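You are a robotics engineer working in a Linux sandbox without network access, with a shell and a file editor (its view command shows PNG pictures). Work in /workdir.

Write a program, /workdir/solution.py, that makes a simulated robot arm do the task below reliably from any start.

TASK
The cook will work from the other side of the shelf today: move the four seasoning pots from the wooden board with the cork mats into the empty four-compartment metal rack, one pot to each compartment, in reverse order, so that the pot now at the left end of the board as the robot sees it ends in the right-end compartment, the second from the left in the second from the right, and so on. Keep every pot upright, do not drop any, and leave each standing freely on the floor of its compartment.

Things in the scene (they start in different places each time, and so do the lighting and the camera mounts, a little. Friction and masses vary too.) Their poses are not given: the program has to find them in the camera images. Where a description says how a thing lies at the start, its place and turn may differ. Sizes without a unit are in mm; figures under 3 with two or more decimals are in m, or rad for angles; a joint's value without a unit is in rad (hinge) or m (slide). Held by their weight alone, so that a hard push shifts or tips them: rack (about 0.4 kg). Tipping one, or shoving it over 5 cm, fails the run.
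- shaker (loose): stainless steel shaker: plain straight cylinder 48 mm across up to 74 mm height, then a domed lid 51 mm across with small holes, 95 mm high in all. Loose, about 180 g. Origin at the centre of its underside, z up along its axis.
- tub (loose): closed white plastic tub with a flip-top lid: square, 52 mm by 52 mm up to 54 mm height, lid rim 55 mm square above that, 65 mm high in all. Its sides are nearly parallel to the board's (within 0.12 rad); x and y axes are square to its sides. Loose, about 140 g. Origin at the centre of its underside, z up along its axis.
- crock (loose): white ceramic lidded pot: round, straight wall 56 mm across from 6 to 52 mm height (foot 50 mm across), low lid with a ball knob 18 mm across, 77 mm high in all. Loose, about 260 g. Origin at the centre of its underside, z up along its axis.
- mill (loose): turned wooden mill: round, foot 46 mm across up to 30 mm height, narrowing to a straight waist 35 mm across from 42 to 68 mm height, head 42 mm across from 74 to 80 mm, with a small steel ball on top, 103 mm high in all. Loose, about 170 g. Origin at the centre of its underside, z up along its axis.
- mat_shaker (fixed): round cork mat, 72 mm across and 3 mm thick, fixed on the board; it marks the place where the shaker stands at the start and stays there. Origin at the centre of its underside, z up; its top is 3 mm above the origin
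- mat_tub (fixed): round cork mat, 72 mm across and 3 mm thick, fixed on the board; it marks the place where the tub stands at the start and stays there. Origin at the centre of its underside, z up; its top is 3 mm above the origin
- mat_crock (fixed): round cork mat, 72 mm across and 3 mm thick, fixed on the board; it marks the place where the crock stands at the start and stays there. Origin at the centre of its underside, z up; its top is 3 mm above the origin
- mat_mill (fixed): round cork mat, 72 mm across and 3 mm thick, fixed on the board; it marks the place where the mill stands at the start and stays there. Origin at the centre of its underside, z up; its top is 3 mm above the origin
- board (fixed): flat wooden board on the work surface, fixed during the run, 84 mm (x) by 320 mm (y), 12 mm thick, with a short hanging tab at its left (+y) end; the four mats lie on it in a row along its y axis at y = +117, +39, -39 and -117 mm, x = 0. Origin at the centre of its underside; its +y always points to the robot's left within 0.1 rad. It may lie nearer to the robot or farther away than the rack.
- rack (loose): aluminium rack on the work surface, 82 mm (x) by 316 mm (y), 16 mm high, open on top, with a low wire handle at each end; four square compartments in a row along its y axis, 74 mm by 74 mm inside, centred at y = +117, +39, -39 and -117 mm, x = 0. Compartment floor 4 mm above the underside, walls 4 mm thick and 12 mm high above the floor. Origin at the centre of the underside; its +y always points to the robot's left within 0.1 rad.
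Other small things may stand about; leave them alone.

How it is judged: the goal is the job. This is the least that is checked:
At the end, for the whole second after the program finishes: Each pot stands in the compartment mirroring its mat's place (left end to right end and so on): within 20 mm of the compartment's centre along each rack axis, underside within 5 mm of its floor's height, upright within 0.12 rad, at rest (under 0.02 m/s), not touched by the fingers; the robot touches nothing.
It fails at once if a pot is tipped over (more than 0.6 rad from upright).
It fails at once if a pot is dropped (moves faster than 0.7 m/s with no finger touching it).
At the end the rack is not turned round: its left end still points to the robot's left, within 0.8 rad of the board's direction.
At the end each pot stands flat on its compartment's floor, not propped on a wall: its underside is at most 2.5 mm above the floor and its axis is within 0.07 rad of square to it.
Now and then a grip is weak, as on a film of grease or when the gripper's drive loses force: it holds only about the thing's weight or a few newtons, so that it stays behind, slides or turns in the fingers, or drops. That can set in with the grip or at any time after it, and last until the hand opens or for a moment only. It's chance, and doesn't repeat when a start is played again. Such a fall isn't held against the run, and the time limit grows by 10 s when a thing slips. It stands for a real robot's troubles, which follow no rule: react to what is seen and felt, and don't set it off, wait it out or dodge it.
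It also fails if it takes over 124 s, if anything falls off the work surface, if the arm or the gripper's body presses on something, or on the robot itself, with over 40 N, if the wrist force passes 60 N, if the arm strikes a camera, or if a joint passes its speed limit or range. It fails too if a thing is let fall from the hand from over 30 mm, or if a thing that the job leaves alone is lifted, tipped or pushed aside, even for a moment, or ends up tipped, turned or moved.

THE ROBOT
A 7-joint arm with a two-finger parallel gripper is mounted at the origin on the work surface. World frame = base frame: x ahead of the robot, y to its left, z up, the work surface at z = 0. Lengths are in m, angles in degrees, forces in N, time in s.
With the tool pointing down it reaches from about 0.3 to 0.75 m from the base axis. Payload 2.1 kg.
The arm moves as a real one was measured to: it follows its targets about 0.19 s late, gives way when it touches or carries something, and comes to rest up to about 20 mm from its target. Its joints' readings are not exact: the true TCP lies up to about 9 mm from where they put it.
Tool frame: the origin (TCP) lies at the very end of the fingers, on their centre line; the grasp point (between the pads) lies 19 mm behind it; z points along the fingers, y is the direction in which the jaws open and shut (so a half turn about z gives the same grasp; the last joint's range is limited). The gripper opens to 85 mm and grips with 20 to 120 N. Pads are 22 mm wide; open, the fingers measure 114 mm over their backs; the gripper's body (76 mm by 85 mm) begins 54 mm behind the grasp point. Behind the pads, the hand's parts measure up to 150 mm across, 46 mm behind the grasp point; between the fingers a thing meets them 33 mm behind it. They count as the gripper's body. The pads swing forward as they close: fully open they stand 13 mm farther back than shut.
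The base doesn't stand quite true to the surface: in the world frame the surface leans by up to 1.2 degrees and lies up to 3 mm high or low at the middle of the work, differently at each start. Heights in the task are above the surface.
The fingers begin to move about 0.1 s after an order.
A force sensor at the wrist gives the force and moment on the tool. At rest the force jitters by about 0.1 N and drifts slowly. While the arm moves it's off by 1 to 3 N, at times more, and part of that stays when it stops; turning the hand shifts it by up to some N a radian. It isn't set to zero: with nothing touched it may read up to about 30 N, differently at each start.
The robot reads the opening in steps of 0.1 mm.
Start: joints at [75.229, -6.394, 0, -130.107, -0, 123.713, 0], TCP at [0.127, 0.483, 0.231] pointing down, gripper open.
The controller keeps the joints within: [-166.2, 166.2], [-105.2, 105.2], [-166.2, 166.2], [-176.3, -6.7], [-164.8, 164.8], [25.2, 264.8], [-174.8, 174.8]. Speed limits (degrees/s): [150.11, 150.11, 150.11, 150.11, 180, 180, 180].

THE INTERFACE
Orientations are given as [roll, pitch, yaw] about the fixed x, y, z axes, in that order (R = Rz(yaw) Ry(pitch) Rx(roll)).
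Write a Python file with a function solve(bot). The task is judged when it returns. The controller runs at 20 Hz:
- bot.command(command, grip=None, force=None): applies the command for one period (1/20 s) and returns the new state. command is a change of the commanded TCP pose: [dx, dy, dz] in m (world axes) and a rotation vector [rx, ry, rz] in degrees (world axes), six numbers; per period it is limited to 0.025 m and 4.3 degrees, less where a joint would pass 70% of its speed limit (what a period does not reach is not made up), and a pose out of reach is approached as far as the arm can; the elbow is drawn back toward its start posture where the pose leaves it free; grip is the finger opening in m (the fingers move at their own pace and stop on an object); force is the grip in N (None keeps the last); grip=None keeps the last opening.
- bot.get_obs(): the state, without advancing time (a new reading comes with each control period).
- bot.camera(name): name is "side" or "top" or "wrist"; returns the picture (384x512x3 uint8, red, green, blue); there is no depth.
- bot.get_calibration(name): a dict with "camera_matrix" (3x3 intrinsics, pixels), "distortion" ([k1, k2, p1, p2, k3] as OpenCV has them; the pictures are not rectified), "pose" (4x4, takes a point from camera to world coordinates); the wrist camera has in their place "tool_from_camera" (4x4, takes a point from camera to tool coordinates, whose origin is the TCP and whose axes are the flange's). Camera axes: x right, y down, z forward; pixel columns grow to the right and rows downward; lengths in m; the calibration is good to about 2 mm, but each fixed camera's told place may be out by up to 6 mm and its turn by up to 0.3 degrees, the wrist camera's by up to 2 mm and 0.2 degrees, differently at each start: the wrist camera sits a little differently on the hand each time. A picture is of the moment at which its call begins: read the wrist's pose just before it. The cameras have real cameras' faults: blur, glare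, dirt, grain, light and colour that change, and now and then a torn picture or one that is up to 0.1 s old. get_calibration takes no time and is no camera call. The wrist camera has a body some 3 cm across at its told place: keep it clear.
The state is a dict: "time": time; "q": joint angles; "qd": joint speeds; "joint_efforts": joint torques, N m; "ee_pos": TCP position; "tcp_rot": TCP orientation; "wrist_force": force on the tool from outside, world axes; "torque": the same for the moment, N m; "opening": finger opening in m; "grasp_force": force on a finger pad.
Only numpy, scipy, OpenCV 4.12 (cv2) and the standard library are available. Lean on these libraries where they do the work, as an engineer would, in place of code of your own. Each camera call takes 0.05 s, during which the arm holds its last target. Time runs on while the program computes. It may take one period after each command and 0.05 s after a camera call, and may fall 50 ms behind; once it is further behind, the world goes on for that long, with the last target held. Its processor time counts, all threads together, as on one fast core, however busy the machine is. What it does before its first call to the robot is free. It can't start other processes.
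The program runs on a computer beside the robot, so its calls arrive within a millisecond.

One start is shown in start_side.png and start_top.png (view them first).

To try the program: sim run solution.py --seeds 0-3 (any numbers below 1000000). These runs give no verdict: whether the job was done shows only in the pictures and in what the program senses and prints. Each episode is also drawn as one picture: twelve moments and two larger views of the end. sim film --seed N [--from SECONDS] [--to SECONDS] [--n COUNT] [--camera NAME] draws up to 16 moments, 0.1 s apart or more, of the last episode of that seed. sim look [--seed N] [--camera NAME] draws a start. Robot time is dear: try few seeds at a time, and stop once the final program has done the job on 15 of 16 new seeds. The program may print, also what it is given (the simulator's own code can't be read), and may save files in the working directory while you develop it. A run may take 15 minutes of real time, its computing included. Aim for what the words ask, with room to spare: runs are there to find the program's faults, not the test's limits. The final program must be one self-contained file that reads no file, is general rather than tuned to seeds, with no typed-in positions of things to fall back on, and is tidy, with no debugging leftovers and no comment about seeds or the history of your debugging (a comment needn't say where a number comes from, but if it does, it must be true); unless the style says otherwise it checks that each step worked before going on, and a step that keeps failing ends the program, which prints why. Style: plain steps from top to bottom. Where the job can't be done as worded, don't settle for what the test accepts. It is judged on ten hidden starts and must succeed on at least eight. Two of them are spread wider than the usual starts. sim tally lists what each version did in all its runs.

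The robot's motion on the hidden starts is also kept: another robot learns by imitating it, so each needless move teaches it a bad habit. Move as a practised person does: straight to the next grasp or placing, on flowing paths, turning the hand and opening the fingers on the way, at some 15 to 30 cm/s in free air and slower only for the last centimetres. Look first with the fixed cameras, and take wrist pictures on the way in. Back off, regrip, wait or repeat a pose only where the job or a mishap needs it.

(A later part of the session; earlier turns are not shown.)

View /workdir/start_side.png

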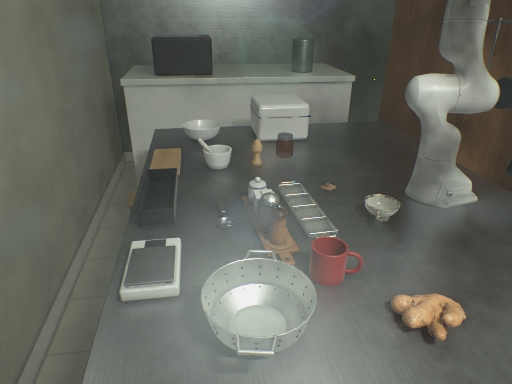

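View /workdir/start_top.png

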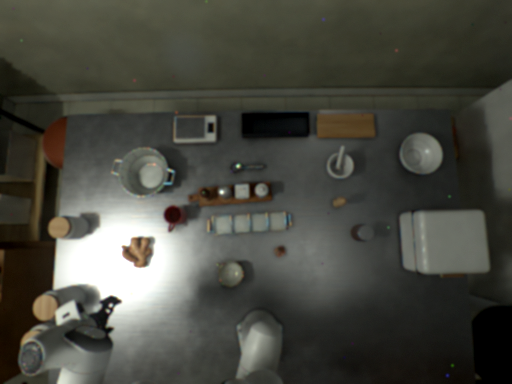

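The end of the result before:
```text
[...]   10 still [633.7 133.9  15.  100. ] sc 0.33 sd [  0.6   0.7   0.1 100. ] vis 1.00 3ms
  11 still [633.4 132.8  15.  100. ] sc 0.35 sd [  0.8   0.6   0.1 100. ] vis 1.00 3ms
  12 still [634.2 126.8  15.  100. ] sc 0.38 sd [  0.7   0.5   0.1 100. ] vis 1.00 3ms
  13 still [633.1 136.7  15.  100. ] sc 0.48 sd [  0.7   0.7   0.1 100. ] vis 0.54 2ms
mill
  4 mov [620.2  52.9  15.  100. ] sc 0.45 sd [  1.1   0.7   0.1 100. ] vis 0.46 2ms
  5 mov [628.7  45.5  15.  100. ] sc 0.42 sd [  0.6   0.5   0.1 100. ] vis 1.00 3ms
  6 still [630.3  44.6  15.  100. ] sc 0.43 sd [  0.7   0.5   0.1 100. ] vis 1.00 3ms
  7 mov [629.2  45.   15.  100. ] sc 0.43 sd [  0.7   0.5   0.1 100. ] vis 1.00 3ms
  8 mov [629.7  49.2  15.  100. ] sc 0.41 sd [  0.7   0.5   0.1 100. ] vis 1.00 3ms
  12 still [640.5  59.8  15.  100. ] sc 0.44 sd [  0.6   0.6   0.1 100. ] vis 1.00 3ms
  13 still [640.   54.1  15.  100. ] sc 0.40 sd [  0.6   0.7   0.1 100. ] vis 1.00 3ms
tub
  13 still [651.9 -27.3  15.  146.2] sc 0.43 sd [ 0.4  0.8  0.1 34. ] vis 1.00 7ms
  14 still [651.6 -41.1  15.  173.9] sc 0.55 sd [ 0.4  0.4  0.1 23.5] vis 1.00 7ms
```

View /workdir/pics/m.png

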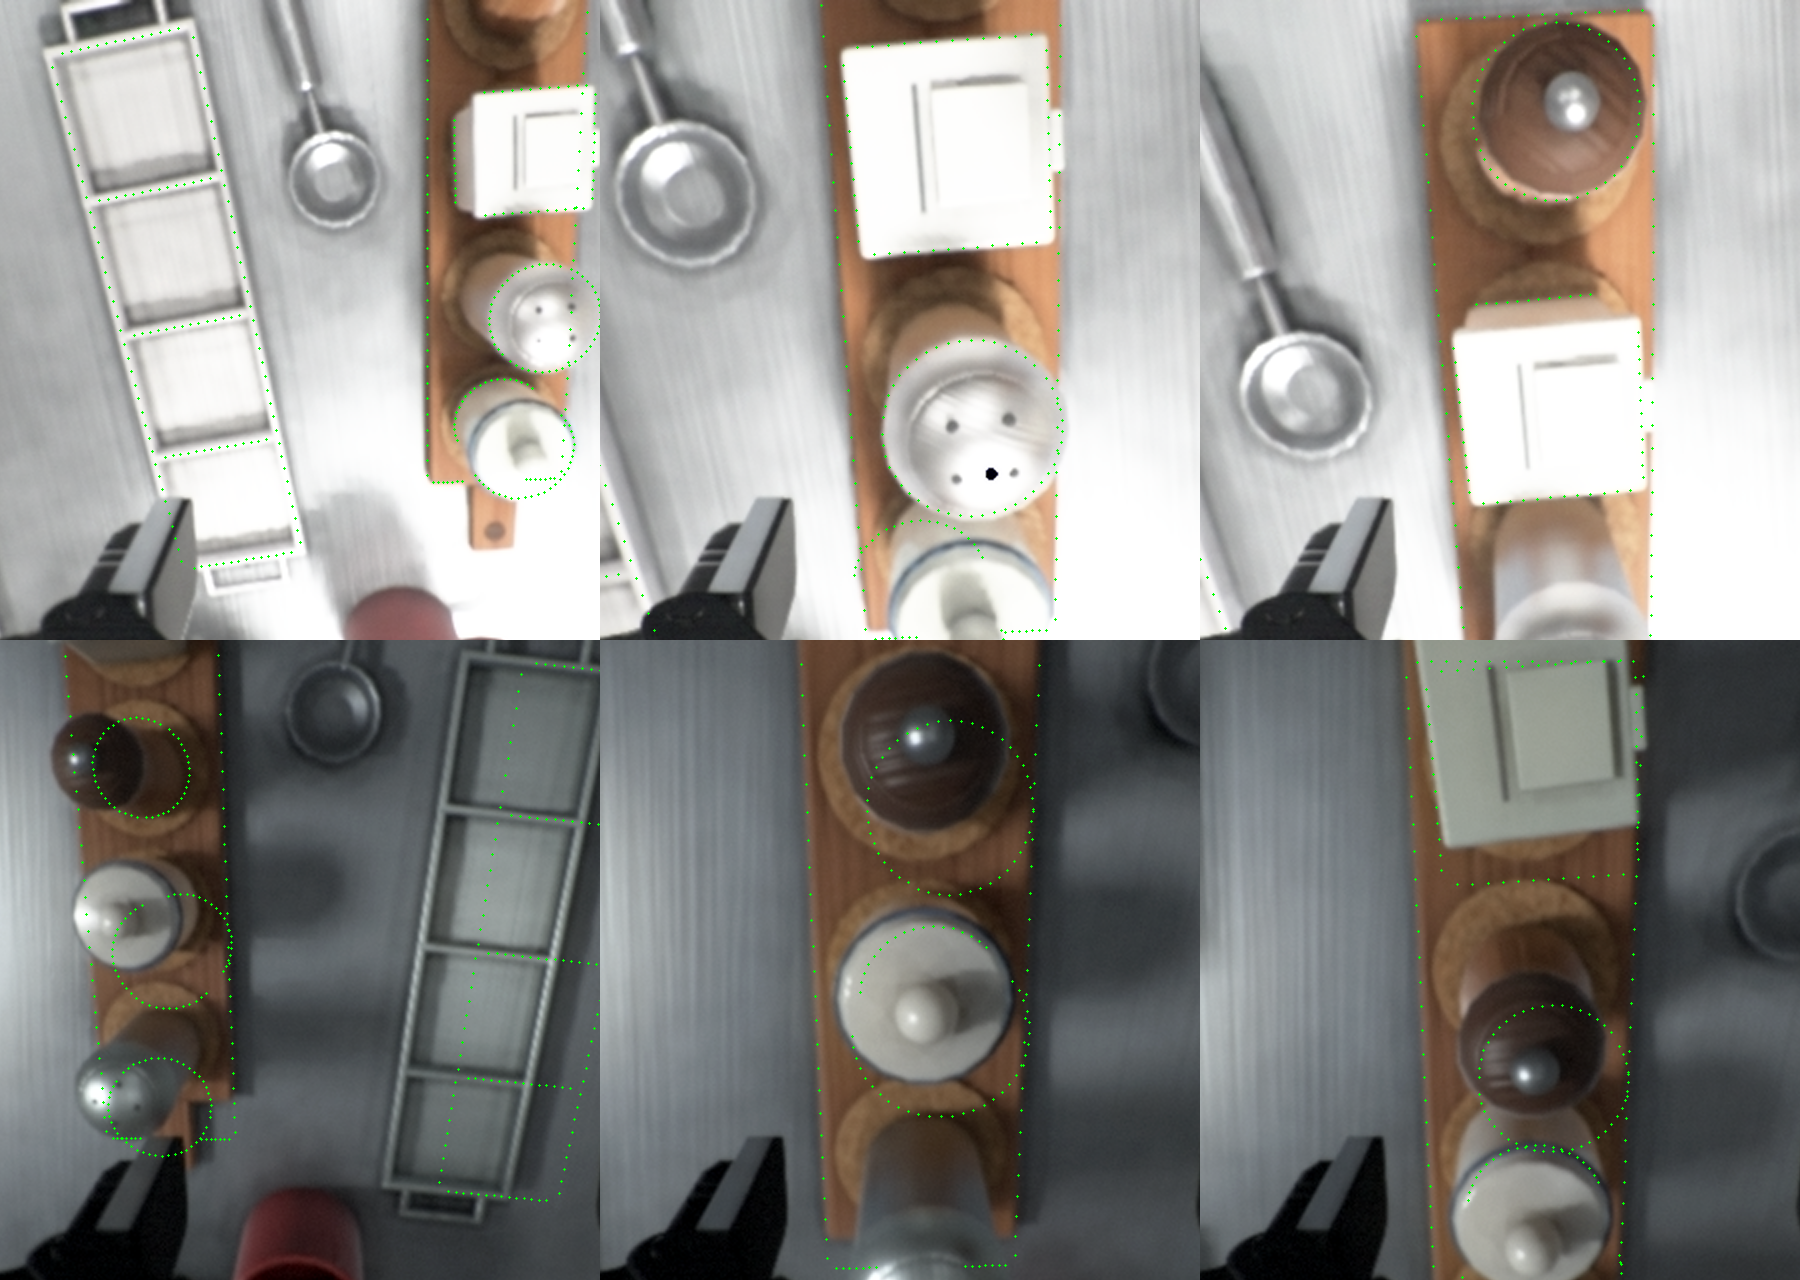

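```bash
cd /workdir; cat > solution.py <<'E'
"""Move four seasoning pots from the board into the rack, in reverse order.

The top camera finds board and rack roughly. Wrist pictures taken on the way
refine them, tell the pots apart and guide every grasp and placing.
A pose is an array [x, y, z, yaw] in m and rad. The hand's yaw is that of the
row it works on: at yaw 0 the jaws close along world x, across the row.
"""
from collections import deque, namedtuple
from itertools import product

import cv2
import numpy as np
from scipy.ndimage import gaussian_filter1d, maximum_filter1d
from scipy.optimize import linear_sum_assignment
from scipy.spatial.transform import Rotation

cv2.setNumThreads(1)

# grip_z: TCP height above the underside. rings: (radius, height) of the outline.
Pot = namedtuple("Pot", "name width grip_z square rings")
POTS = [
    Pot("shaker", 0.051, 0.048, False, [(0.0255, 0.074), (0.0255, 0.080)]),
    Pot("tub", 0.055, 0.026, True, [(0.026, 0.0), (0.0275, 0.054), (0.0275, 0.063)]),
    Pot("crock", 0.056, 0.026, False, [(0.025, 0.0), (0.028, 0.006), (0.028, 0.052)]),
    Pot("mill", 0.042, 0.054, False, [(0.021, 0.074), (0.021, 0.080)]),
]
SLOTS = [0.117, 0.039, -0.039, -0.117]    # mats and compartments, left to right
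CROSS_WALLS = [0.156, 0.078, 0.0, -0.078, -0.156]
MAT_TOP, RACK_FLOOR = 0.015, 0.004

OVERVIEW_Z = 0.26      # TCP height from which the wrist camera sees both rows
HOVER_Z = 0.135        # clears every pot and the other things near the rows
LOW_CARRY_Z = 0.048    # clears the rack's walls and flat utensils
FAST, CARRY, DOWN, SLOW, TOUCH = 0.25, 0.21, 0.14, 0.065, 0.03    # m/s
GRIP_FORCE = 50
JAW_PLAY = 0.026       # how much wider than a pot the jaws open
PERIOD, ARM_LAG = 0.05, 0.18
ATTEMPTS = 5


class StepFailed(Exception):
    """A step did not work and the program cannot go on."""


# ---------------------------------------------------------------- geometry

def turn(yaw):
    return Rotation.from_euler("z", yaw).as_matrix()


def shifted(pose, x=0.0, y=0.0, z=0.0):
    """The pose moved along its own axes."""
    return np.r_[pose[:3] + turn(pose[3]) @ [x, y, z], pose[3]]


def at_height(pose, z):
    return np.r_[pose[:2], z, pose[3]]


def hand_rotation(yaw):
    return Rotation.from_euler("xyz", [np.pi, 0, yaw + np.pi / 2])


class View:
    """A picture, the camera's pose and, for wrist pictures, the tool's pose."""

    def __init__(self, image, calibration, tool=None):
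        self.image = image.astype(np.float32)
        self.matrix = np.asarray(calibration["camera_matrix"])
        self.distortion = calibration["distortion"]
        self.tool = tool
        self.camera = calibration["pose"] if tool is None else tool @ calibration["tool_from_camera"]
        self.eye = self.camera[:3, 3]

    def project(self, points):
        """Pixels of world points (cv2.projectPoints is too slow for dense grids)."""
        local = (points - self.eye) @ self.camera[:3, :3]
        depth = np.maximum(local[..., 2], 0.01)
        x, y = (np.clip(local[..., i] / depth, -1.5, 1.5) for i in (0, 1))
        k1, k2, p1, p2, k3 = self.distortion
        r2 = x * x + y * y
        radial = 1 + r2 * (k1 + r2 * (k2 + r2 * k3))
        u = x * radial + 2 * p1 * x * y + p2 * (r2 + 2 * x * x)
        v = y * radial + 2 * p2 * x * y + p1 * (r2 + 2 * y * y)
        return np.stack([u, v], -1) * np.diag(self.matrix)[:2] + self.matrix[:2, 2]

    def log_colours(self, points):
        """Logarithm of the colour at each of a 2-D array of world points."""
        pixels = self.project(points).astype(np.float32)
        return np.log(8 + cv2.remap(self.image, pixels, None, cv2.INTER_LINEAR,
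                                    borderMode=cv2.BORDER_REPLICATE))

    def sees(self, points):
        """Which points lie in the wrist picture, above or between the fingers."""
        u, v = self.project(points).T
        between = (u > 225) & (u < 385) & (v < 335)
        return (u > 6) & (u < 505) & (v > 6) & ((v < 240) | between)


# ---------------------------------------------------------------- top camera

CELL = 0.003


def box_mean(plan, x, y, size_x, size_y):
    """For each cell of a plan, the mean over a box at offset (x, y) from it."""
    kernel = (2 * int(size_y / CELL / 2) + 1, 2 * int(size_x / CELL / 2) + 1)
    return np.roll(cv2.blur(plan, kernel), (-round(x / CELL), -round(y / CELL)), (0, 1))


def warmth(plan):
    """1 where the colour is brown or red, 0 on the grey work surface."""
    warm = plan[..., 0] - plan[..., 2]
    return np.clip((warm - np.median(warm[::4, ::4])) / 0.35, 0, 1)


def board_likeness(plan):
    """High at the centre of a brown strip of the board's size."""
    wood = warmth(plan)
    rim = np.minimum(*(box_mean(wood, x, 0, 0.012, 0.31) for x in (-0.034, 0.034)))
    inside = 0.3 * box_mean(wood, 0, 0, 0.084, 0.32) + 0.2 * box_mean(wood, 0, 0.18, 0.02, 0.03)
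    beside = sum(box_mean(wood, x, 0, 0.018, 0.32) for x in (-0.054, 0.054))
    left = sum(box_mean(wood, x, 0.175, 0.018, 0.024) for x in (-0.034, 0.034)) / 2
    right = box_mean(wood, 0, -0.175, 0.084, 0.024)
    return rim + inside - 0.6 * beside - 0.25 * (left + right)


def rack_likeness(plan):
    """High at the centre of a ladder of thin walls with plain floors between."""
    def ridges(dx, dy):
        strength = np.abs(cv2.Sobel(plan, cv2.CV_32F, dx, dy, ksize=5)).sum(2)
        return strength / (strength + 4 * np.median(strength[::4, ::4]) + 1e-6)

    across, along = ridges(2, 0), ridges(0, 2)
    rungs = [box_mean(across, 0, y, 0.066, 0.009) for y in CROSS_WALLS]
    rails = [box_mean(along, x, 0, 0.009, 0.31) for x in (-0.039, 0.039)]
    floors = [box_mean(across, 0, y, 0.04, 0.03) + box_mean(along, 0, y, 0.03, 0.04) for y in SLOTS]
    return np.mean(rungs, 0) + np.min(rungs, 0) + np.mean(rails, 0) - np.mean(floors, 0)


def survey(bot):
    """Search the arm's reach for board and rack; also list coloured things near them."""
    view = View(np.mean([bot.camera("top") for _ in range(2)], 0), bot.get_calibration("top"))
    x, y = np.mgrid[-0.35:0.35:CELL, -0.5:0.5:CELL]
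    searched = (abs(x) < 0.26) & (abs(y) < 0.29)
    yaws = np.linspace(-0.12, 0.12, 9)
    grids = np.array([np.dstack([x, y, 0 * x]) @ turn(yaw).T + [0.53, 0, 0.013] for yaw in yaws])
    plans = [view.log_colours(grid) for grid in grids]

    def best(name, likeness, allowed):
        scores = np.where(allowed, [likeness(plan) for plan in plans], 0)
        index = np.unravel_index(scores.argmax(), scores.shape)
        if scores[index] < 0.25:
            raise StepFailed(f"the top camera does not show the {name}")
        return np.r_[grids[index][:2], 0, yaws[index[0]]]

    board = best("board", board_likeness, searched)
    rack = best("rack", rack_likeness, searched & (abs(grids[..., 0] - board[0]) > 0.075))

    coloured = cv2.morphologyEx(np.uint8(warmth(plans[4]) > 0.3), cv2.MORPH_OPEN, np.ones((7, 7)))
    clutter = grids[4, ::3, ::3][coloured[::3, ::3] > 0]
    on_board = abs((clutter - board[:3]) @ turn(board[3]))
    on_board = ((on_board[:, 0] < 0.065) & (on_board[:, 1] < 0.175)
                | (on_board[:, 0] < 0.03) & (on_board[:, 1] < 0.215))
    return board, rack, clutter[~on_board, :2]


# ---------------------------------------------------------------- wrist camera

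Fit = namedtuple("Fit", "pose score seen spread")
PROFILE_STEP = 0.0005
GOOD_FIT = 0.33


def edge(start, end, normal, count):
    """Model points along a line: rows of [x, y, z, normal x, normal y, 0]."""
    return np.hstack([np.linspace(start, end, count), np.tile([*normal, 0], (count, 1))])


BOARD_EDGES = np.vstack(
    [edge([s * 0.042, -0.155, 0.012], [s * 0.042, 0.155, 0.012], [s, 0], 32) for s in (-1, 1)]
    + [edge([s * 0.02, 0.16, 0.012], [s * 0.038, 0.16, 0.012], [0, 1], 7) for s in (-1, 1)]
    + [edge([-0.038, -0.16, 0.012], [0.038, -0.16, 0.012], [0, -1], 16)])
RACK_WALLS = np.vstack(
    [edge([x, -0.15, 0.016], [x, 0.15, 0.016], [1, 0], 32) for x in (-0.039, 0.039)]
    + [edge([-0.032, y, 0.016], [0.032, y, 0.016], [0, 1], 12) for y in CROSS_WALLS])
UNIT_CIRCLE = np.array([[np.cos(a), np.sin(a), 0] * 2 for a in np.arange(48) * np.pi / 24])
UNIT_SQUARE = np.vstack([edge([x - 0.85 * y, y - 0.85 * x, 0], [x + 0.85 * y, y + 0.85 * x, 0], [x, y], 12)
                         for x, y in ((1, 0), (0, 1), (-1, 0), (0, -1))])


def wood_edge(profiles):
    """Responds where brown gives way to grey."""
    warm = np.clip(profiles[..., 0] - profiles[..., 2], -0.1, 1)
    return -gaussian_filter1d(warm, 2, axis=1, order=1) / 0.03


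def bright_ridge(profiles):
    """Responds on a bright line as wide as a wall of the rack."""
    grey = gaussian_filter1d(profiles.mean(2), 1.5, axis=1)
    padded = np.pad(grey, ((0, 0), (7, 7)), "edge")
    rise, fall = grey - padded[:, :-14], grey - padded[:, 14:]
    return (np.minimum(rise, fall) + 0.15 * (rise + fall)) / 0.1


def any_edge(profiles):
    """Responds to any change of colour."""
    colour = np.exp((profiles - profiles.mean()) / 2)
    return np.linalg.norm(gaussian_filter1d(colour, 1.5, axis=1, order=1), axis=2) / 0.04


def fit_model(view, model, detector, pose, reach, swing, z_doubt):
    """Lay a model on the picture, within reach (m) and swing (rad) of pose.

    The picture is read along each point's normal. A grid search finds the best
    shift and turn, then reweighted least squares refines them and the height.
    """
    levers, normals = model[:, :3] @ turn(pose[3]).T, model[:, 3:] @ turn(pose[3]).T
    seen = view.sees(levers + pose[:3])
    if seen.sum() < 16:
        return Fit(pose, 0.0, 0.0, np.ones(4))
    levers, normals = levers[seen], normals[seen]
    points = levers + pose[:3]
    rays = points - view.eye
    jacobian = np.c_[normals[:, :2], -(rays * normals).sum(1) / rays[:, 2], np.cross(levers, normals)[:, 2]]

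    half = int((reach + swing * abs(jacobian[:, 3]).max() + 0.007) / PROFILE_STEP)
    offsets = np.arange(-half, half + 1) * PROFILE_STEP
    response = detector(view.log_colours(points[:, None] + offsets[:, None] * normals[:, None])).clip(0)
    response /= 1 + response
    rows = np.arange(len(points))

    def score(table, change):
        columns = np.rint(change @ jacobian.T / PROFILE_STEP).astype(int) + half
        return table[rows, columns.clip(0, 2 * half)].mean(-1)

    shifts = np.linspace(-reach, reach, 2 * round(reach / 0.002) + 1)
    widened = maximum_filter1d(response, 3, axis=1)
    leaders = []
    for yaw in np.unique(np.linspace(-swing, swing, 5)):
        grid = np.stack(np.meshgrid(shifts, shifts, 0, yaw), -1).reshape(-1, 4)
        leaders.append(grid[score(widened, grid).argmax()])
    change = max(leaders, key=lambda leader: score(widened, leader))

    prior = np.diag(1 / np.square([0.02, 0.02, z_doubt, swing + 0.005]))
    for width in (0.003, 0.002, 0.0015, 0.001):
        misses = offsets - (jacobian @ change)[:, None]
        near = response * np.exp(-0.5 * np.square(np.square(misses / (2 * width))))
        peaks = near.argmax(1)
        weights = (near[rows, peaks] / 0.001) ** 2 / (1 + (2 * misses[rows, peaks] / width) ** 2)
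        covariance = np.linalg.inv(jacobian.T @ (weights[:, None] * jacobian) + prior)
        change = covariance @ jacobian.T @ (weights * offsets[peaks])
    return Fit(pose + change, score(response, change), seen.mean(), np.sqrt(np.diag(covariance)))


def fit_pot(view, pot, pose, reach, z_doubt=0.0001):
    """Fit the outline that the pot, upright at pose, shows to the camera."""
    unit = UNIT_SQUARE if pot.square else UNIT_CIRCLE
    eye = (view.eye - pose[:3]) @ turn(pose[3])
    rings = np.array([unit[:, :3] * radius + [0, 0, z] for radius, z in pot.rings])
    outward = ((rings - eye) * unit[:, 3:]).sum(2) / (eye[2] - rings[..., 2])
    outline = np.hstack([rings[outward.argmax(0), np.arange(len(unit))], unit[:, 3:]])
    return fit_model(view, outline, any_edge, pose, reach, 0.12 * pot.square, z_doubt)


def around_slot(model, slot, z):
    """The part of a row's model near one slot, with the origin moved to that slot."""
    model = model - [0, SLOTS[slot], z, 0, 0, 0]
    return model[abs(model[:, 1]) < 0.13]


class Estimate:
    """A pose: the median of the last three fits, which outvotes a stale or torn picture."""

    def __init__(self, guess):
        self.recent = deque([guess], maxlen=3)
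        self.count = 0

    def add(self, fit):
        if fit.score > GOOD_FIT:
            self.recent.append(fit.pose)
            self.count += 1

    @property
    def pose(self):
        return np.median(self.recent, 0)


# ---------------------------------------------------------------- arm

class Arm:
    """Flowing motion: a lead point runs along straight legs, the hand follows its moving average."""

    WINDOW = np.hanning(10)[1:-1] / np.hanning(10).sum()

    def __init__(self, bot):
        self.bot = bot
        self.calibration = bot.get_calibration("wrist")
        self.state = bot.get_obs()
        self.sent_position, self.sent_rotation = self.pose[:3], self.rotation
        self.trim = np.zeros(6)    # makes up for the arm's friction and sag
        self.jaws = 0.085
        self.last_look = -1.0
        self.halt()

    @property
    def time(self):
        return self.state["time"]

    @property
    def rotation(self):
        return Rotation.from_euler("xyz", self.state["tcp_rot"], degrees=True)

    @property
    def pose(self):
        return np.r_[self.state["ee_pos"], np.radians(self.state["tcp_rot"][2] - 90)]

    @property
    def force(self):
        return np.array(self.state["wrist_force"])

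    def halt(self):
        """Drop the rest of the path and stay where the hand is."""
        self.leads = deque([self.pose] * len(self.WINDOW), maxlen=len(self.WINDOW))
        self.path = deque([self.pose] * 7, maxlen=7)

    def advance(self, goal, speed):
        """Extend the path by one period. True once the lead point is at the goal."""
        gap = goal - self.leads[-1]
        periods = max(np.linalg.norm(gap[:3]) / speed, abs(gap[3]) / 0.8) / PERIOD
        self.leads.append(self.leads[-1] + gap / max(periods, 1))
        self.path.append(self.WINDOW @ np.array(self.leads))
        return periods <= 1

    def send(self, trimming=True):
        """Command the newest point of the path for one period."""
        path = np.array(self.path)
        move = path[-1, :3] + self.trim[:3] - self.sent_position
        move /= max(np.linalg.norm(move) / 0.025, 1)
        wanted = Rotation.from_rotvec(self.trim[3:]) * hand_rotation(path[-1, 3])
        spin = (wanted * self.sent_rotation.inv()).as_rotvec(degrees=True)
        spin /= max(np.linalg.norm(spin) / 4, 1)
        self.state = self.bot.command(np.r_[move, spin], grip=self.jaws, force=GRIP_FORCE)
        self.sent_position = self.sent_position + move
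        self.sent_rotation = Rotation.from_rotvec(spin, degrees=True) * self.sent_rotation
        if trimming:
            due = path[-5:-3].mean(0)    # where the lagging arm should be by now
            error = np.r_[due[:3] - self.pose[:3], (hand_rotation(due[3]) * self.rotation.inv()).as_rotvec()]
            pace = np.ptp(path, axis=0) / [0.012, 0.012, 0.012, 0.03]
            gain = 0.14 / (1 + np.r_[pace[:3], 0.5, 0.5, pace[3]] ** 2)
            limit = np.repeat([0.025, 0.06], 3)
            self.trim = np.clip(self.trim + gain * error, -limit, limit)

    def look(self):
        tool = np.eye(4)
        self.state = self.bot.get_obs()
        tool[:3, :3], tool[:3, 3] = self.rotation.as_matrix(), self.pose[:3]
        self.last_look = self.time
        return View(self.bot.camera("wrist"), self.calibration, tool)

    def go(self, goal, speed, watch=None, until=None):
        """Run one leg without stopping at its end. False if until() cut it short.

        goal() gives the leg's end, which may move; watch(view) gets wrist pictures on the way.
        """
        deadline = self.time + 8
        arrived = False
        while not arrived:
            if self.time > deadline:
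                raise StepFailed("the hand's goal keeps moving")
            if watch and self.time - self.last_look > 0.19:
                watch(self.look())
                self.advance(goal(), speed)    # the picture took a period
            if until and until():
                self.halt()
                return False
            arrived = self.advance(goal(), speed)
            self.send()
        return True

    def wait(self, done, timeout, trimming=False):
        """Let the path run out until done(). False if that takes too long."""
        deadline = self.time + timeout
        while not done():
            if self.time > deadline:
                return False
            self.advance(self.leads[-1], SLOW)
            self.send(trimming)
        return True


# ---------------------------------------------------------------- steps

def fly_in(arm, board, rack):
    """Pass over both rows towards the right-end pot, refining them and naming the pots."""
    board_fits, rack_fits = [], []
    likeness = np.zeros((len(SLOTS), len(POTS)))
    rack_shifts, rack_support = (0, -0.078, 0.078), np.zeros(3)

    def middle(fits, guess):
        return np.median([fit.pose for fit in fits[-5:]], 0) if fits else guess

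    def watch(view):
        reach = 0.034 if len(rack_fits) < 3 else 0.012
        fit = fit_model(view, RACK_WALLS, bright_ridge, middle(rack_fits, rack), reach, 0.04, 0.01)
        if fit.score > GOOD_FIT and fit.seen > 0.45:
            rack_fits.append(fit)
            for i, y in enumerate(rack_shifts):    # a faint rack can be mistaken by one compartment
                other = fit_model(view, RACK_WALLS, bright_ridge, shifted(fit.pose, y=y), 0, 0, 0.001)
                rack_support[i] += other.score * other.seen
        fit = fit_model(view, BOARD_EDGES, wood_edge, board, 0.036, 0.04, 0.01)
        if fit.score > 0.25 and fit.seen > 0.35 and fit.spread[1] < 0.0025:
            board_fits.append(fit)
            for slot, y in enumerate(SLOTS):
                fits = [fit_pot(view, pot, shifted(fit.pose, y=y, z=MAT_TOP), 0.006) for pot in POTS]
                if min(each.seen for each in fits) > 0.7:
                    likeness[slot] += [each.score for each in fits]

    overview = at_height(0.65 * board + 0.35 * rack, OVERVIEW_Z)
    way = overview - arm.pose
    in_sight = overview - way * min(0.13 / np.linalg.norm(way[:3]), 1)
    arm.go(lambda: in_sight, FAST)
    arm.go(lambda: overview, CARRY, watch)
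    arm.go(lambda: at_height(shifted(middle(board_fits, board), y=SLOTS[-1]), HOVER_Z + 0.03), CARRY, watch)
    if not board_fits or not rack_fits:
        raise StepFailed("the wrist camera does not find the board and the rack")
    if (likeness.max(1) == 0).sum() > 1:
        raise StepFailed("the wrist camera saw too little to tell the pots apart")
    pots = [POTS[i] for i in linear_sum_assignment(likeness, maximize=True)[1]]
    rack_shift = rack_shifts[np.argmax(rack_support * [1.05, 1, 1])]
    print("DBG", len(board_fits), len(rack_fits), likeness.round(2).tolist(), rack_support.round(2), [p.name for p in pots])
    return middle(board_fits, board), shifted(middle(rack_fits, rack), y=rack_shift), pots


def grasp(arm, pot, guess):
    """Come down on the pot, guided by pictures, and grip it. Returns the pot's pose."""
    target = Estimate(guess)

    def watch(view):
        fit = fit_pot(view, pot, at_height(target.pose, guess[2]), 0.012, 0.003)
        print("DBG  see %.2f" % arm.time, (fit.pose*1000).round(1), round(fit.score,2), round(fit.seen,2), (arm.pose*1000).round(1))
        if fit.seen > 0.6:
            target.add(fit)

    def lined_up():
        miss = abs(arm.pose - shifted(target.pose, z=pot.grip_z))
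        return bumped() or (miss < [0.002, 0.002, 0.004, 0.03]).all()

    def bumped():
        return np.linalg.norm(arm.force - free) > 12

    arm.jaws = pot.width + JAW_PLAY
    arm.go(lambda: at_height(target.pose, HOVER_Z), FAST, watch)
    free = arm.force
    if arm.go(lambda: shifted(target.pose, z=pot.grip_z + 0.025), DOWN, watch, bumped):
        arm.go(lambda: shifted(target.pose, z=pot.grip_z), SLOW, watch, bumped)
        arm.wait(lined_up, 1.5, trimming=True)
    arm.jaws = 0.0
    arm.wait(lambda: arm.state["grasp_force"] > 0.6 * GRIP_FORCE, 1.2)
    print("DBG grasp %.2f" % arm.time, pot.name, ((arm.pose - target.pose)*1000).round(1), arm.state["opening"], arm.state["grasp_force"])
    return target.pose


def plan_carry(start, goal, standing, clutter):
    """Corners and height of the shortest low path round the other things, or else over them."""
    across = np.sign(goal[0] - start[0])
    keep_out = [(np.reshape(standing, (-1, 2)), [0.1, 0.068]), (clutter, [0.09, 0.055])]
    routes = []
    for leave, enter in product((0, 0.07, 0.09, 0.11), repeat=2):
        corners = np.array([start, shifted(start, x=across * leave), shifted(goal, x=-across * enter), goal])
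        track = np.linspace(corners[:-1, :2], corners[1:, :2], 20).reshape(-1, 1, 2)
        if all((np.square(np.square((track - things) / room)).sum(2) > 1).all() for things, room in keep_out):
            legs = np.linalg.norm(np.diff(corners[:, :2], axis=0), axis=1)
            corners[1:, 3] = start[3] + (goal[3] - start[3]) * legs.cumsum() / legs.sum()
            routes.append((legs.sum(), corners[1:3][[leave > 0, enter > 0]]))
    if routes:
        return min(routes, key=lambda route: route[0])[1], LOW_CARRY_Z
    return [], HOVER_Z


def move_pot(arm, pot, where, slot, rack, standing, clutter):
    where = grasp(arm, pot, where)
    compartment = Estimate(shifted(rack, y=SLOTS[slot], z=RACK_FLOOR))
    walls = around_slot(RACK_WALLS, slot, RACK_FLOOR)
    in_tool = arm.rotation.inv().apply(where[:3] - arm.pose[:3]) * [1, 0, 1]

    def hand_for(pose):
        return shifted(pose, y=-in_tool[0], z=in_tool[2])

    def watch(view):
        p = np.r_[(view.tool @ np.r_[in_tool, 1])[:3], arm.pose[3]]
        f = fit_pot(view, pot, p, 0.008)
        fit = fit_model(view, walls, bright_ridge, compartment.pose, 0.012, 0.01, 0.004)
        print("DBG  carry %.2f" % arm.time, ((f.pose-p)*1000).round(1), round(f.score,2), round(f.seen,2), '|', (fit.pose*1000).round(1), round(fit.score,2), round(fit.seen,2), (fit.spread*1000).round(1))
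        if fit.spread[:2].max() < 0.002:
            compartment.add(fit)

    corners, height = plan_carry(where, compartment.pose, standing, clutter)
    height += rack[2]
    lifted = at_height(arm.leads[-1], LOW_CARRY_Z + rack[2] + in_tool[2])
    arm.go(lambda: lifted, SLOW, watch)
    if height > 0.1:
        arm.go(lambda: at_height(lifted, height + in_tool[2]), CARRY, watch)
    for corner in corners:
        arm.go(lambda: hand_for(at_height(corner, height)), CARRY, watch)
    arm.go(lambda: hand_for(at_height(compartment.pose, height)), CARRY, watch)
    if height > 0.1:
        arm.go(lambda: hand_for(shifted(compartment.pose, z=0.044)), CARRY, watch)
    arm.go(lambda: hand_for(shifted(compartment.pose, z=0.018)), SLOW, watch)
    arm.wait(lambda: abs(arm.pose - arm.leads[-1])[:2].max() < 0.006, 1.5, trimming=True)
    forces = [arm.force[2]]

    def landed():
        forces.append(arm.force[2])
        return forces[-1] > np.median(forces) + 3

    arm.go(lambda: hand_for(shifted(compartment.pose, z=0.008)), SLOW, watch, landed) and arm.go(lambda: hand_for(shifted(compartment.pose, z=-0.025)), TOUCH, None, landed)
    print("DBG landed %.2f" % arm.time, ((arm.pose - hand_for(compartment.pose))*1000).round(1), np.round(forces, 1))
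    arm.jaws = pot.width + JAW_PLAY
    arm.wait(lambda: arm.state["opening"] > pot.width + 0.008, 1.0)
    placed = Estimate(compartment.pose)
    above = at_height(arm.pose, HOVER_Z)
    arm.go(lambda: above, FAST, lambda view: placed.add(fit_pot(view, pot, compartment.pose, 0.016)))
    print("DBG placed", placed.count, ((np.array(placed.recent) - compartment.pose)*1000).round(1).tolist())
    return placed.pose


def solve(bot):
    try:
        rough_board, rough_rack, clutter = survey(bot)
        arm = Arm(bot)
        board, rack, pots = fly_in(arm, rough_board, rough_rack)
        print("DBG", (board*1000).round(1), (rack*1000).round(1), ((board-rough_board)*1000).round(1), ((rack-rough_rack)*1000).round(1))
        clutter = clutter + (board - rough_board)[:2]
        poses = [shifted(board, y=y, z=MAT_TOP) for y in SLOTS]
        for mat in (3, 2, 1, 0):
            standing = [pose[:2] for i, pose in enumerate(poses) if i != mat]
            poses[mat] = move_pot(arm, pots[mat], poses[mat], 3 - mat, rack, standing, clutter)
        print("All four pots stand in the rack in reverse order.")
    except StepFailed as failure:
        print(f"Stopped: {failure}.")
E
cat > dev/rec.py <<'E'

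import pickle as _pk, os as _os
_solve = solve
class _Rec:
    def __init__(s,b): s.b=b; s.log=[]; s.pics=[]
    def get_obs(s): return s.b.get_obs()
    def get_calibration(s,n): return s.b.get_calibration(n)
    def camera(s,n):
        o=s.b.get_obs(); im=s.b.camera(n); s.pics.append((n,o,im)); return im
    def command(s,c,grip=None,force=None):
        if '_inject' in globals(): grip,force=_inject(s,grip,force)
        o=s.b.command(c,grip=grip,force=force); s.log.append((np.array(c),grip,o)); return o
def solve(bot):
    np.set_printoptions(suppress=True,linewidth=220)
    r=_Rec(bot); cal={n:bot.get_calibration(n) for n in('top','side','wrist')}
    tag='%05d'%(abs(cal['top']['pose'][:3,3].sum())*1e8%1e5); print('REC',tag)
    try: _solve(r)
    finally: _pk.dump(dict(cal=cal,log=r.log,pics=r.pics),open(f'/workdir/data/run_{tag}.pkl','wb'))
E
cat > dev/run.sh <<'E'
cd /workdir; cat solution.py dev/rec.py $2 > dev/recorded.py; sim run dev/recorded.py --seeds $1 | tee data/out_$1.txt
E
sh dev/run.sh 2
```

```text
seed 2: stopped at 31.14 s: the program stopped with an error, or used up its computing time (31.14 s, 0.09 s of it while the program computed)
  peaks (forces smoothed over 0.04 s; joint_speed as a share of its limit): {'wrist_N': 6.13, 'joint_speed': 0.39}
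  printed:
    REC 84468
    DBG 8 7 [[1.9, 3.18, 1.88, 1.84], [2.99, 2.15, 2.71, 2.48], [1.62, 1.42, 1.59, 2.17], [0.97, 0.7, 1.1, 0.77]] [3.17 2.87 2.5 ] ['tub', 'shaker', 'mill', 'crock']
    DBG [537.4 -52.3  -3.7 -73.9] [700.9   2.2   1.6 -80.8] [ -3.2 -10.6  -3.7 -13.9] [-8.5  1.7  1.6 39.2]
    DBG  see 4.09 [ 522.5 -164.8    8.2  -73.9] 0.53 1.0 [ 562.5 -122.5  200.6  -74.9]
    DBG  see 4.29 [ 522.4 -162.8    8.7  -73.9] 0.56 1.0 [ 545.2 -154.6  177.1  -74.1]
    DBG  see 4.49 [ 522.2 -161.2    9.6  -73.9] 0.58 1.0 [ 529.8 -173.9  154.4  -74.9]
    DBG  see 4.69 [ 522.3 -160.3    9.5  -73.9] 0.5 1.0 [ 522.5 -170.2  127.8  -73.2]
    DBG  see 4.89 [ 522.8 -159.7   10.6  -73.9] 0.61 1.0 [ 521.6 -162.1   99.6  -70.5]
    DBG  see 5.09 [ 523.1 -158.8    6.7  -73.9] 0.61 1.0 [ 521.4 -158.7   72.3  -70.3]
    DBG grasp 6.09 crock [ 0.8  1.4 25.4  1.7] 0.05452 54.18401799266576
    DBG  carry 6.09 [-1.3  1.6 -0.   0. ] 0.56 0.85 | [710.3 118.9   5.6 -80.8] 0.0 0.0 [1000. 1000. 1000. 1000.]
    DBG  carry 6.29 [-1.   1.5 -0.   0. ] 0.58 0.83 | [710.3 118.9   5.6 -80.8] 0.0 0.0 [1000. 1000. 1000. 1000.]
    DBG  carry 6.49 [-1.   1.5 -0.   0. ] 0.56 0.85 | [710.3 118.9   5.6 -80.8] 0.0 0.0 [1000. 1000. 1000. 1000.]
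    DBG  carry 6.69 [-1.   1.5 -0.   0. ] 0.56 0.85 | [710.3 118.9   5.6 -80.8] 0.0 0.0 [1000. 1000. 1000. 1000.]
    DBG  carry 6.89 [-1.4  1.7  0.   0. ] 0.56 0.85 | [710.3 118.9   5.6 -80.8] 0.0 0.0 [1000. 1000. 1000. 1000.]
    DBG  carry 7.09 [-1.3  1.7 -0.   0. ] 0.52 0.85 | [710.3 118.9   5.6 -80.8] 0.0 0.0 [1000. 1000. 1000. 1000.]
    DBG  carry 7.29 [-0.1  1.7 -0.   0. ] 0.53 0.85 | [710.3 118.9   5.6 -80.8] 0.0 0.0 [1000. 1000. 1000. 1000.]
    DBG  carry 7.49 [-1.2  1.4  0.   0. ] 0.53 0.85 | [710.3 118.9   5.6 -80.8] 0.0 0.0 [1000. 1000. 1000. 1000.]
    DBG  carry 7.69 [-1.4  1.5 -0.   0. ] 0.53 0.85 | [710.3 118.9   5.6 -80.8] 0.0 0.0 [1000. 1000. 1000. 1000.]
    DBG  carry 7.89 [-1.7  1.6 -0.   0. ] 0.51 0.83 | [710.3 118.9   5.6 -80.8] 0.0 0.0 [1000. 1000. 1000. 1000.]
    DBG  carry 8.09 [-2.   1.9 -0.   0. ] 0.5 0.85 | [710.3 118.9   5.6 -80.8] 0.0 0.0 [1000. 1000. 1000. 1000.]
    DBG  carry 8.29 [-1.7  2.  -0.   0. ] 0.41 0.85 | [709.5 120.7   4.9 -81.6] 0.57 0.23 [ 2.   1.4  3.3 13. ]
    DBG  carry 8.49 [-2.   3.5 -0.   0. ] 0.4 0.85 | [710.9 121.4   4.3 -83.8] 0.41 0.49 [ 1.6  0.9  2.9 12. ]
    DBG  carry 8.69 [-2.4  3.  -0.   0. ] 0.39 0.85 | [712.5 121.4   3.1 -87.8] 0.51 0.76 [1.  0.5 1.8 9. ]
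    DBG  carry 8.89 [-0.8  1.6 -0.   0. ] 0.42 0.85 | [713.  121.4   4.3 -86.2] 0.55 0.86 [0.6 0.4 1.5 6.8]
    DBG  carry 9.09 [-1.6  1.9 -0.   0. ] 0.45 0.85 | [713.6 121.2   4.3 -86. ] 0.63 0.96 [0.4 0.3 1.3 5.4]
    DBG  carry 9.29 [-1.6  2.   0.   0. ] 0.44 0.85 | [713.7 120.9   4.5 -87.8] 0.66 1.0 [0.4 0.2 1.  4.8]
    DBG  carry 9.49 [-0.3  2.1 -0.   0. ] 0.47 0.85 | [713.6 121.    4.9 -87.2] 0.65 0.96 [0.4 0.3 1.1 5.3]
    DBG  carry 9.69 [-0.5  2.4 -0.   0. ] 0.41 0.85 | [713.5 122.4   4.3 -86.1] 0.48 0.74 [0.5 0.7 1.5 7.2]
    DBG  carry 9.89 [-1.   1.7 -0.   0. ] 0.45 0.85 | [713.2 121.3   4.3 -86.6] 0.51 0.73 [0.5 0.5 1.3 7.4]
    DBG landed 10.64 [ 3.1  0.2 -1.1 -2.3] [-12.3 -12.3 -12.  -11.9 -11.  -10.8 -10.9 -11.1 -11.1 -11.  -11.5 -11.2 -11.2 -11.4 -11.5 -11.5 -11.2  -1.4]
    DBG placed 3 [[4.1, 1.5, 0.0, 0.0], [3.9, 1.5, 0.0, 0.0], [-2.8, 15.1, -0.0, 0.0]]
    DBG  see 11.44 [534.5 -91.2  11.3 -73.9] 0.0 0.0 [728.1 125.   74.1 -89.1]
    DBG  see 11.64 [534.5 -91.2  11.3 -73.9] 0.0 0.0 [726.1 123.  124.4 -91.3]
    DBG  see 11.84 [534.5 -91.2  11.3 -73.9] 0.0 0.0 [ 710.2  101.9  139.  -106.2]
    DBG  see 12.04 [534.5 -91.2  11.3 -73.9] 0.0 0.0 [ 679.6   59.5  132.2 -102.8]
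    DBG  see 12.24 [534.5 -91.2  11.3 -73.9] 0.0 0.0 [646.8  16.1 129.6 -92.4]
    DBG  see 12.44 [531.5 -89.8   9.  -73.9] 0.49 1.0 [611.6 -23.6 132.6 -80.8]
    DBG  see 12.64 [533.9 -87.7  10.5 -73.9] 0.49 1.0 [575.9 -62.2 135.9 -74.1]
    DBG  see 12.84 [533.8 -85.7   9.9 -73.9] 0.56 1.0 [544.6 -93.6 136.1 -74.2]
    DBG  see 13.04 [533.7 -85.3  10.1 -73.9] 0.55 1.0 [531.5 -98.1 123.7 -74.9]
    DBG  see 13.24 [533.8 -84.7  10.3 -73.9] 0.58 1.0 [526.8 -92.  102.2 -70. ]
    DBG grasp 14.34 mill [ 1.   0.9 55.   4.2] 0.040368 50.23679618801907
    DBG  carry 14.34 [-0.9  1.6  0.   0. ] 0.49 1.0 | [704.   41.1   5.6 -80.8] 0.0 0.0 [1000. 1000. 1000. 1000.]
    DBG  carry 14.54 [-1.2  1.6  0.   0. ] 0.51 1.0 | [704.   41.1   5.6 -80.8] 0.0 0.0 [1000. 1000. 1000. 1000.]
    DBG  carry 14.74 [-1.4  1.5  0.   0. ] 0.5 1.0 | [704.   41.1   5.6 -80.8] 0.0 0.0 [1000. 1000. 1000. 1000.]
    DBG  carry 14.94 [-1.4  1.7  0.   0. ] 0.53 1.0 | [704.   41.1   5.6 -80.8] 0.0 0.0 [1000. 1000. 1000. 1000.]
    DBG  carry 15.14 [-1.9  1.6  0.   0. ] 0.51 1.0 | [704.   41.1   5.6 -80.8] 0.0 0.0 [1000. 1000. 1000. 1000.]
    DBG  carry 15.34 [-1.8  1.4  0.   0. ] 0.51 1.0 | [704.   41.1   5.6 -80.8] 0.0 0.0 [1000. 1000. 1000. 1000.]
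    DBG  carry 15.54 [-1.9  1.2  0.   0. ] 0.51 1.0 | [701.4  44.8   4.8 -84.2] 0.68 0.16 [ 2.4  1.2  3.1 12.6]
    DBG  carry 15.74 [-1.9  1.3  0.   0. ] 0.58 1.0 | [701.9  44.1   4.8 -84.9] 0.69 0.18 [ 1.9  1.1  3.1 12.4]
    DBG  carry 15.94 [-1.5  1.1  0.   0. ] 0.44 1.0 | [702.7  44.3   4.  -86.2] 0.49 0.31 [ 1.5  0.9  2.6 11.4]
    DBG  carry 16.14 [-0.4  1.1  0.   0. ] 0.46 1.0 | [703.4  44.6   4.2 -84.9] 0.44 0.4 [0.9 0.6 2.5 9.2]
    DBG  carry 16.34 [-0.3  1.4  0.   0. ] 0.47 1.0 | [704.7  44.4   2.2 -81.2] 0.46 0.63 [0.7 0.4 1.4 7.1]
    DBG  carry 16.54 [-0.2  1.6  0.   0. ] 0.46 1.0 | [705.1  44.3   3.6 -81.9] 0.55 0.74 [0.5 0.3 1.1 6. ]
    DBG  carry 16.74 [-0.4  1.8  0.   0. ] 0.45 1.0 | [705.4  43.6   4.1 -85.4] 0.51 0.65 [0.4 0.5 1.3 5.3]
    DBG landed 17.59 [ 1.  -0.3 -0.9 -3.5] [-10.5 -10.5 -11.4 -10.8 -11.  -11.8 -11.3 -11.4 -11.7 -11.5 -11.4 -11.5 -11.4 -11.4 -12.  -11.6 -11.3  -0.1]
    DBG placed 2 [[0.0, 0.0, 0.0, 0.0], [0.6, 1.0, -0.0, 0.0], [0.7, 0.9, -0.0, 0.0]]
    DBG  see 18.19 [540.2 -13.4  11.3 -73.9] 0.0 0.0 [715.4  45.2  66.7 -86. ]
    DBG  see 18.39 [540.2 -13.4  11.3 -73.9] 0.0 0.0 [719.7  45.2 101.3 -86.2]
    DBG  see 18.59 [540.2 -13.4  11.3 -73.9] 0.0 0.0 [708.7  39.9 134.4 -92.1]
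    DBG  see 18.79 [540.8  -7.9  11.3 -73.9] 0.36 0.46 [ 667.3   24.3  136.1 -102.5]
    DBG  see 18.99 [542.1  -6.6  11.7 -73.9] 0.29 1.0 [621.6   5.5 131.9 -95.5]
    DBG  see 19.19 [542.7  -5.8  11.8 -73.9] 0.3 1.0 [577.  -10.5 131.2 -85. ]
    DBG  see 19.39 [542.6  -5.7  11.3 -73.9] 0.3 1.0 [553.4 -14.9 121.9 -77.2]
    DBG  see 19.59 [542.7  -4.5  11.4 -73.9] 0.28 1.0 [543.5 -14.7  99.1 -72.5]
    DBG grasp 20.44 shaker [-1.  -0.9 49.8  2. ] 0.049532 30.74875869846437
    DBG  carry 20.44 [ 6.3 -6.4  0.   0. ] 0.34 0.77 | [696.1 -30.7   5.6 -81.4] 0.69 0.17 [2.3 0.7 4.  9.7]
    DBG  carry 20.64 [ 6.3 -6.6 -0.   0. ] 0.34 0.77 | [696.2 -30.7   5.6 -81.1] 0.7 0.17 [2.3 0.7 4.  9.5]
    DBG  carry 20.84 [ 6.3 -6.4 -0.   0. ] 0.33 0.77 | [696.3 -30.6   5.6 -79.4] 0.7 0.17 [2.3 0.7 4.  9.8]
    DBG  carry 21.04 [ 6.3 -6.5  0.   0. ] 0.35 0.77 | [696.4 -30.5   5.6 -78.2] 0.7 0.18 [2.2 0.7 4.  9.5]
    DBG  carry 21.24 [-9.   4.4  0.   0. ] 0.38 0.77 | [696.6 -31.    5.6 -77.4] 0.69 0.22 [2.1 0.6 4.  8.7]
    DBG  carry 21.44 [-9.2  4.5  0.   0. ] 0.35 0.77 | [696.6 -31.5   5.6 -77. ] 0.72 0.26 [1.9 0.5 4.  7.6]
    DBG  carry 21.64 [-9.   4.1  0.   0. ] 0.35 0.77 | [697.4 -32.2   3.9 -71.8] 0.7 0.42 [0.9 0.4 1.7 6.4]
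    DBG  carry 21.84 [-8.2  7.2 -0.   0. ] 0.36 0.77 | [697.6 -33.1   3.4 -70.7] 0.72 0.57 [0.5 0.3 1.3 6.1]
    DBG  carry 22.04 [-8.3  7.7 -0.   0. ] 0.35 0.77 | [697.5 -33.6   2.6 -71.9] 0.59 0.67 [0.5 0.3 1.2 6.3]
    DBG  carry 22.24 [-9.   6.2  0.   0. ] 0.35 0.77 | [697.2 -34.3   2.4 -74.6] 0.52 0.72 [0.4 0.3 1.2 6. ]
    DBG  carry 22.44 [-8.9  6.  -0.   0. ] 0.35 0.77 | [697.1 -34.1   3.  -81.1] 0.54 0.73 [0.4 0.3 1.1 6.1]
    DBG landed 23.24 [-0.8  0.1 -0.8  1.1] [-11.2 -11.2 -11.6 -11.6 -10.8 -11.4 -11.1 -11.  -11.4 -11.1 -11.4 -11.4 -11.4 -11.1 -10.7 -11.1  -1.5]
    DBG placed 2 [[0.0, 0.0, 0.0, 0.0], [7.9, -9.8, 0.0, 0.0], [14.6, -5.7, 0.0, 0.0]]
    DBG  see 23.84 [546.   64.4  11.3 -73.9] 0.0 0.0 [705.2 -35.4  59.3 -73.7]
    DBG  see 24.04 [546.   64.4  11.3 -73.9] 0.0 0.0 [710.3 -35.   94.8 -73. ]
    DBG  see 24.24 [546.   64.4  11.3 -73.9] 0.0 0.0 [701.  -25.4 132.2 -62.1]
    DBG  see 24.44 [ 547.6   70.3   11.3 -153.1] 0.47 0.44 [660.9   1.1 135.9 -51.7]
    DBG  see 24.64 [ 543.8   71.5    9.6 -168.9] 0.49 0.71 [617.6  34.2 131.6 -57. ]
    DBG  see 24.84 [ 546.1   71.7   10.3 -166.1] 0.48 1.0 [576.3  61.6 130.4 -66.1]Traceback (most recent call last):
      File "/workdir/dev/recorded.py", line 559, in solve
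        finally: _pk.dump(dict(cal=cal,log=r.log,pics=r.pics),open(f'/workdir/data/run_{tag}.pkl','wb'))
                 ~~~~~~~~^^^^^^^^^^^^^^^^^^^^^^^^^^^^^^^^^^^^^^^^^^^^^^^^^^^^^^^^^^^^^^^^^^^^^^^^^^^^^^^
    OSError: [Errno 27] File too large
    
    DBG  see 25.04 [ 547.1   72.2   11.2 -163.8] 0.52 1.0 [553.2  70.6 120.8 -80.6]
    DBG  see 25.24 [ 547.3   73.3   11.8 -169. ] 0.43 1.0 [ 544.4   68.9   97.  -115. ]
    DBG  see 25.44 [ 547.1   74.1   11.8 -158. ] 0.42 0.83 [ 541.3   70.1   72.3 -154.8]
    DBG grasp 26.44 tub [ 1.3  0.2 27.  -1.8] 0.054404 49.88575100898743
    DBG  carry 26.44 [-0.3  1.6  0.   2.1] 0.59 0.54 | [ 691.4 -114.4    5.6  -80.8] 0.0 0.0 [1000. 1000. 1000. 1000.]
    DBG  carry 26.64 [-0.3  1.6  0.   5.4] 0.59 0.54 | [ 691.4 -114.4    5.6  -80.8] 0.0 0.0 [1000. 1000. 1000. 1000.]
    DBG  carry 26.84 [-0.3  1.6  0.   5.4] 0.59 0.54 | [ 691.4 -114.4    5.6  -80.8] 0.0 0.0 [1000. 1000. 1000. 1000.]
    DBG  carry 27.04 [-0.8  1.7  0.   5.8] 0.6 0.56 | [ 691.4 -114.4    5.6  -80.8] 0.0 0.0 [1000. 1000. 1000. 1000.]
    DBG  carry 27.24 [-1.2  1.8  0.   4.5] 0.59 0.58 | [ 691.4 -114.4    5.6  -80.8] 0.0 0.0 [1000. 1000. 1000. 1000.]
    DBG  carry 27.44 [-1.   0.5  0.  12.7] 0.48 0.56 | [ 691.4 -114.4    5.6  -80.8] 0.0 0.0 [1000. 1000. 1000. 1000.]
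    DBG  carry 27.64 [-0.3  1.7  0.  10.7] 0.47 0.54 | [ 693.7 -109.9    4.7  -82.3] 0.68 0.36 [ 1.5  0.4  2.3 11.6]
    DBG  carry 27.84 [-0.8  1.9  0.  11.2] 0.49 0.56 | [ 693.2 -110.9    4.8  -82. ] 0.63 0.63 [1.1 0.4 1.8 9. ]
    DBG  carry 28.04 [-1.2  2.  -0.   5. ] 0.5 0.58 | [ 693.  -111.8    5.9  -76.6] 0.56 0.7 [1.  0.4 1.9 8.4]
    DBG  carry 28.24 [-1.2  1.8  0.  -7.3] 0.47 0.56 | [ 692.5 -112.6    5.1  -76.6] 0.53 0.8 [0.8 0.4 2.  6.6]
    DBG  carry 28.44 [-0.8  1.7  0.  -0.3] 0.43 0.54 | [ 691.7 -113.2    3.7  -78.6] 0.58 1.0 [0.5 0.3 1.4 5.8]
    DBG  carry 28.64 [-0.3  1.5  0.  -1.1] 0.4 0.52 | [ 690.8 -113.8    2.7  -77.9] 0.58 0.84 [0.5 0.3 1.6 7.6]
    DBG  carry 28.84 [0.1 1.5 0.  1.7] 0.43 0.52 | [ 690.  -114.1    2.5  -83.6] 0.48 0.87 [0.4 0.3 1.8 7.4]
    DBG  carry 29.04 [-0.2  1.6  0.   6.7] 0.44 0.52 | [ 689.1 -113.8    2.3  -83.8] 0.35 0.9 [0.4 0.4 2.2 8.9]
    DBG  carry 29.24 [ 1.1  1.4  0.  -5.5] 0.43 0.48 | [ 688.8 -113.4    1.6  -90.7] 0.32 0.87 [0.4 0.5 2.2 9.9]
    DBG  carry 29.44 [1.2 1.4 0.  6.5] 0.45 0.48 | [ 689.1 -112.5    2.   -87. ] 0.39 0.66 [ 0.5  0.5  2.4 10.4]
    DBG  carry 29.64 [1.1 1.4 0.  0.9] 0.51 0.48 | [ 689.4 -112.2    1.9  -84.5] 0.34 0.61 [ 0.5  0.6  2.3 11.7]
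    DBG landed 30.44 [ 3.4 -0.7  1.   7.3] [-11.1 -11.1 -10.9 -11.  -10.9 -10.6 -10.5 -10.3 -10.3 -10.6 -10.1 -10.2 -10.2 -10.6 -10.2 -10.4  -4.5]
    DBG placed 3 [[2.6, -7.1, -0.0, 11.1], [3.3, -6.9, -0.0, -7.3], [3.7, -7.3, -0.0, -7.1]]
    All four pots stand in the rack in reverse order.
seed 2 drawn, picture: /workdir/pics/film_4_2.png
1 run
```

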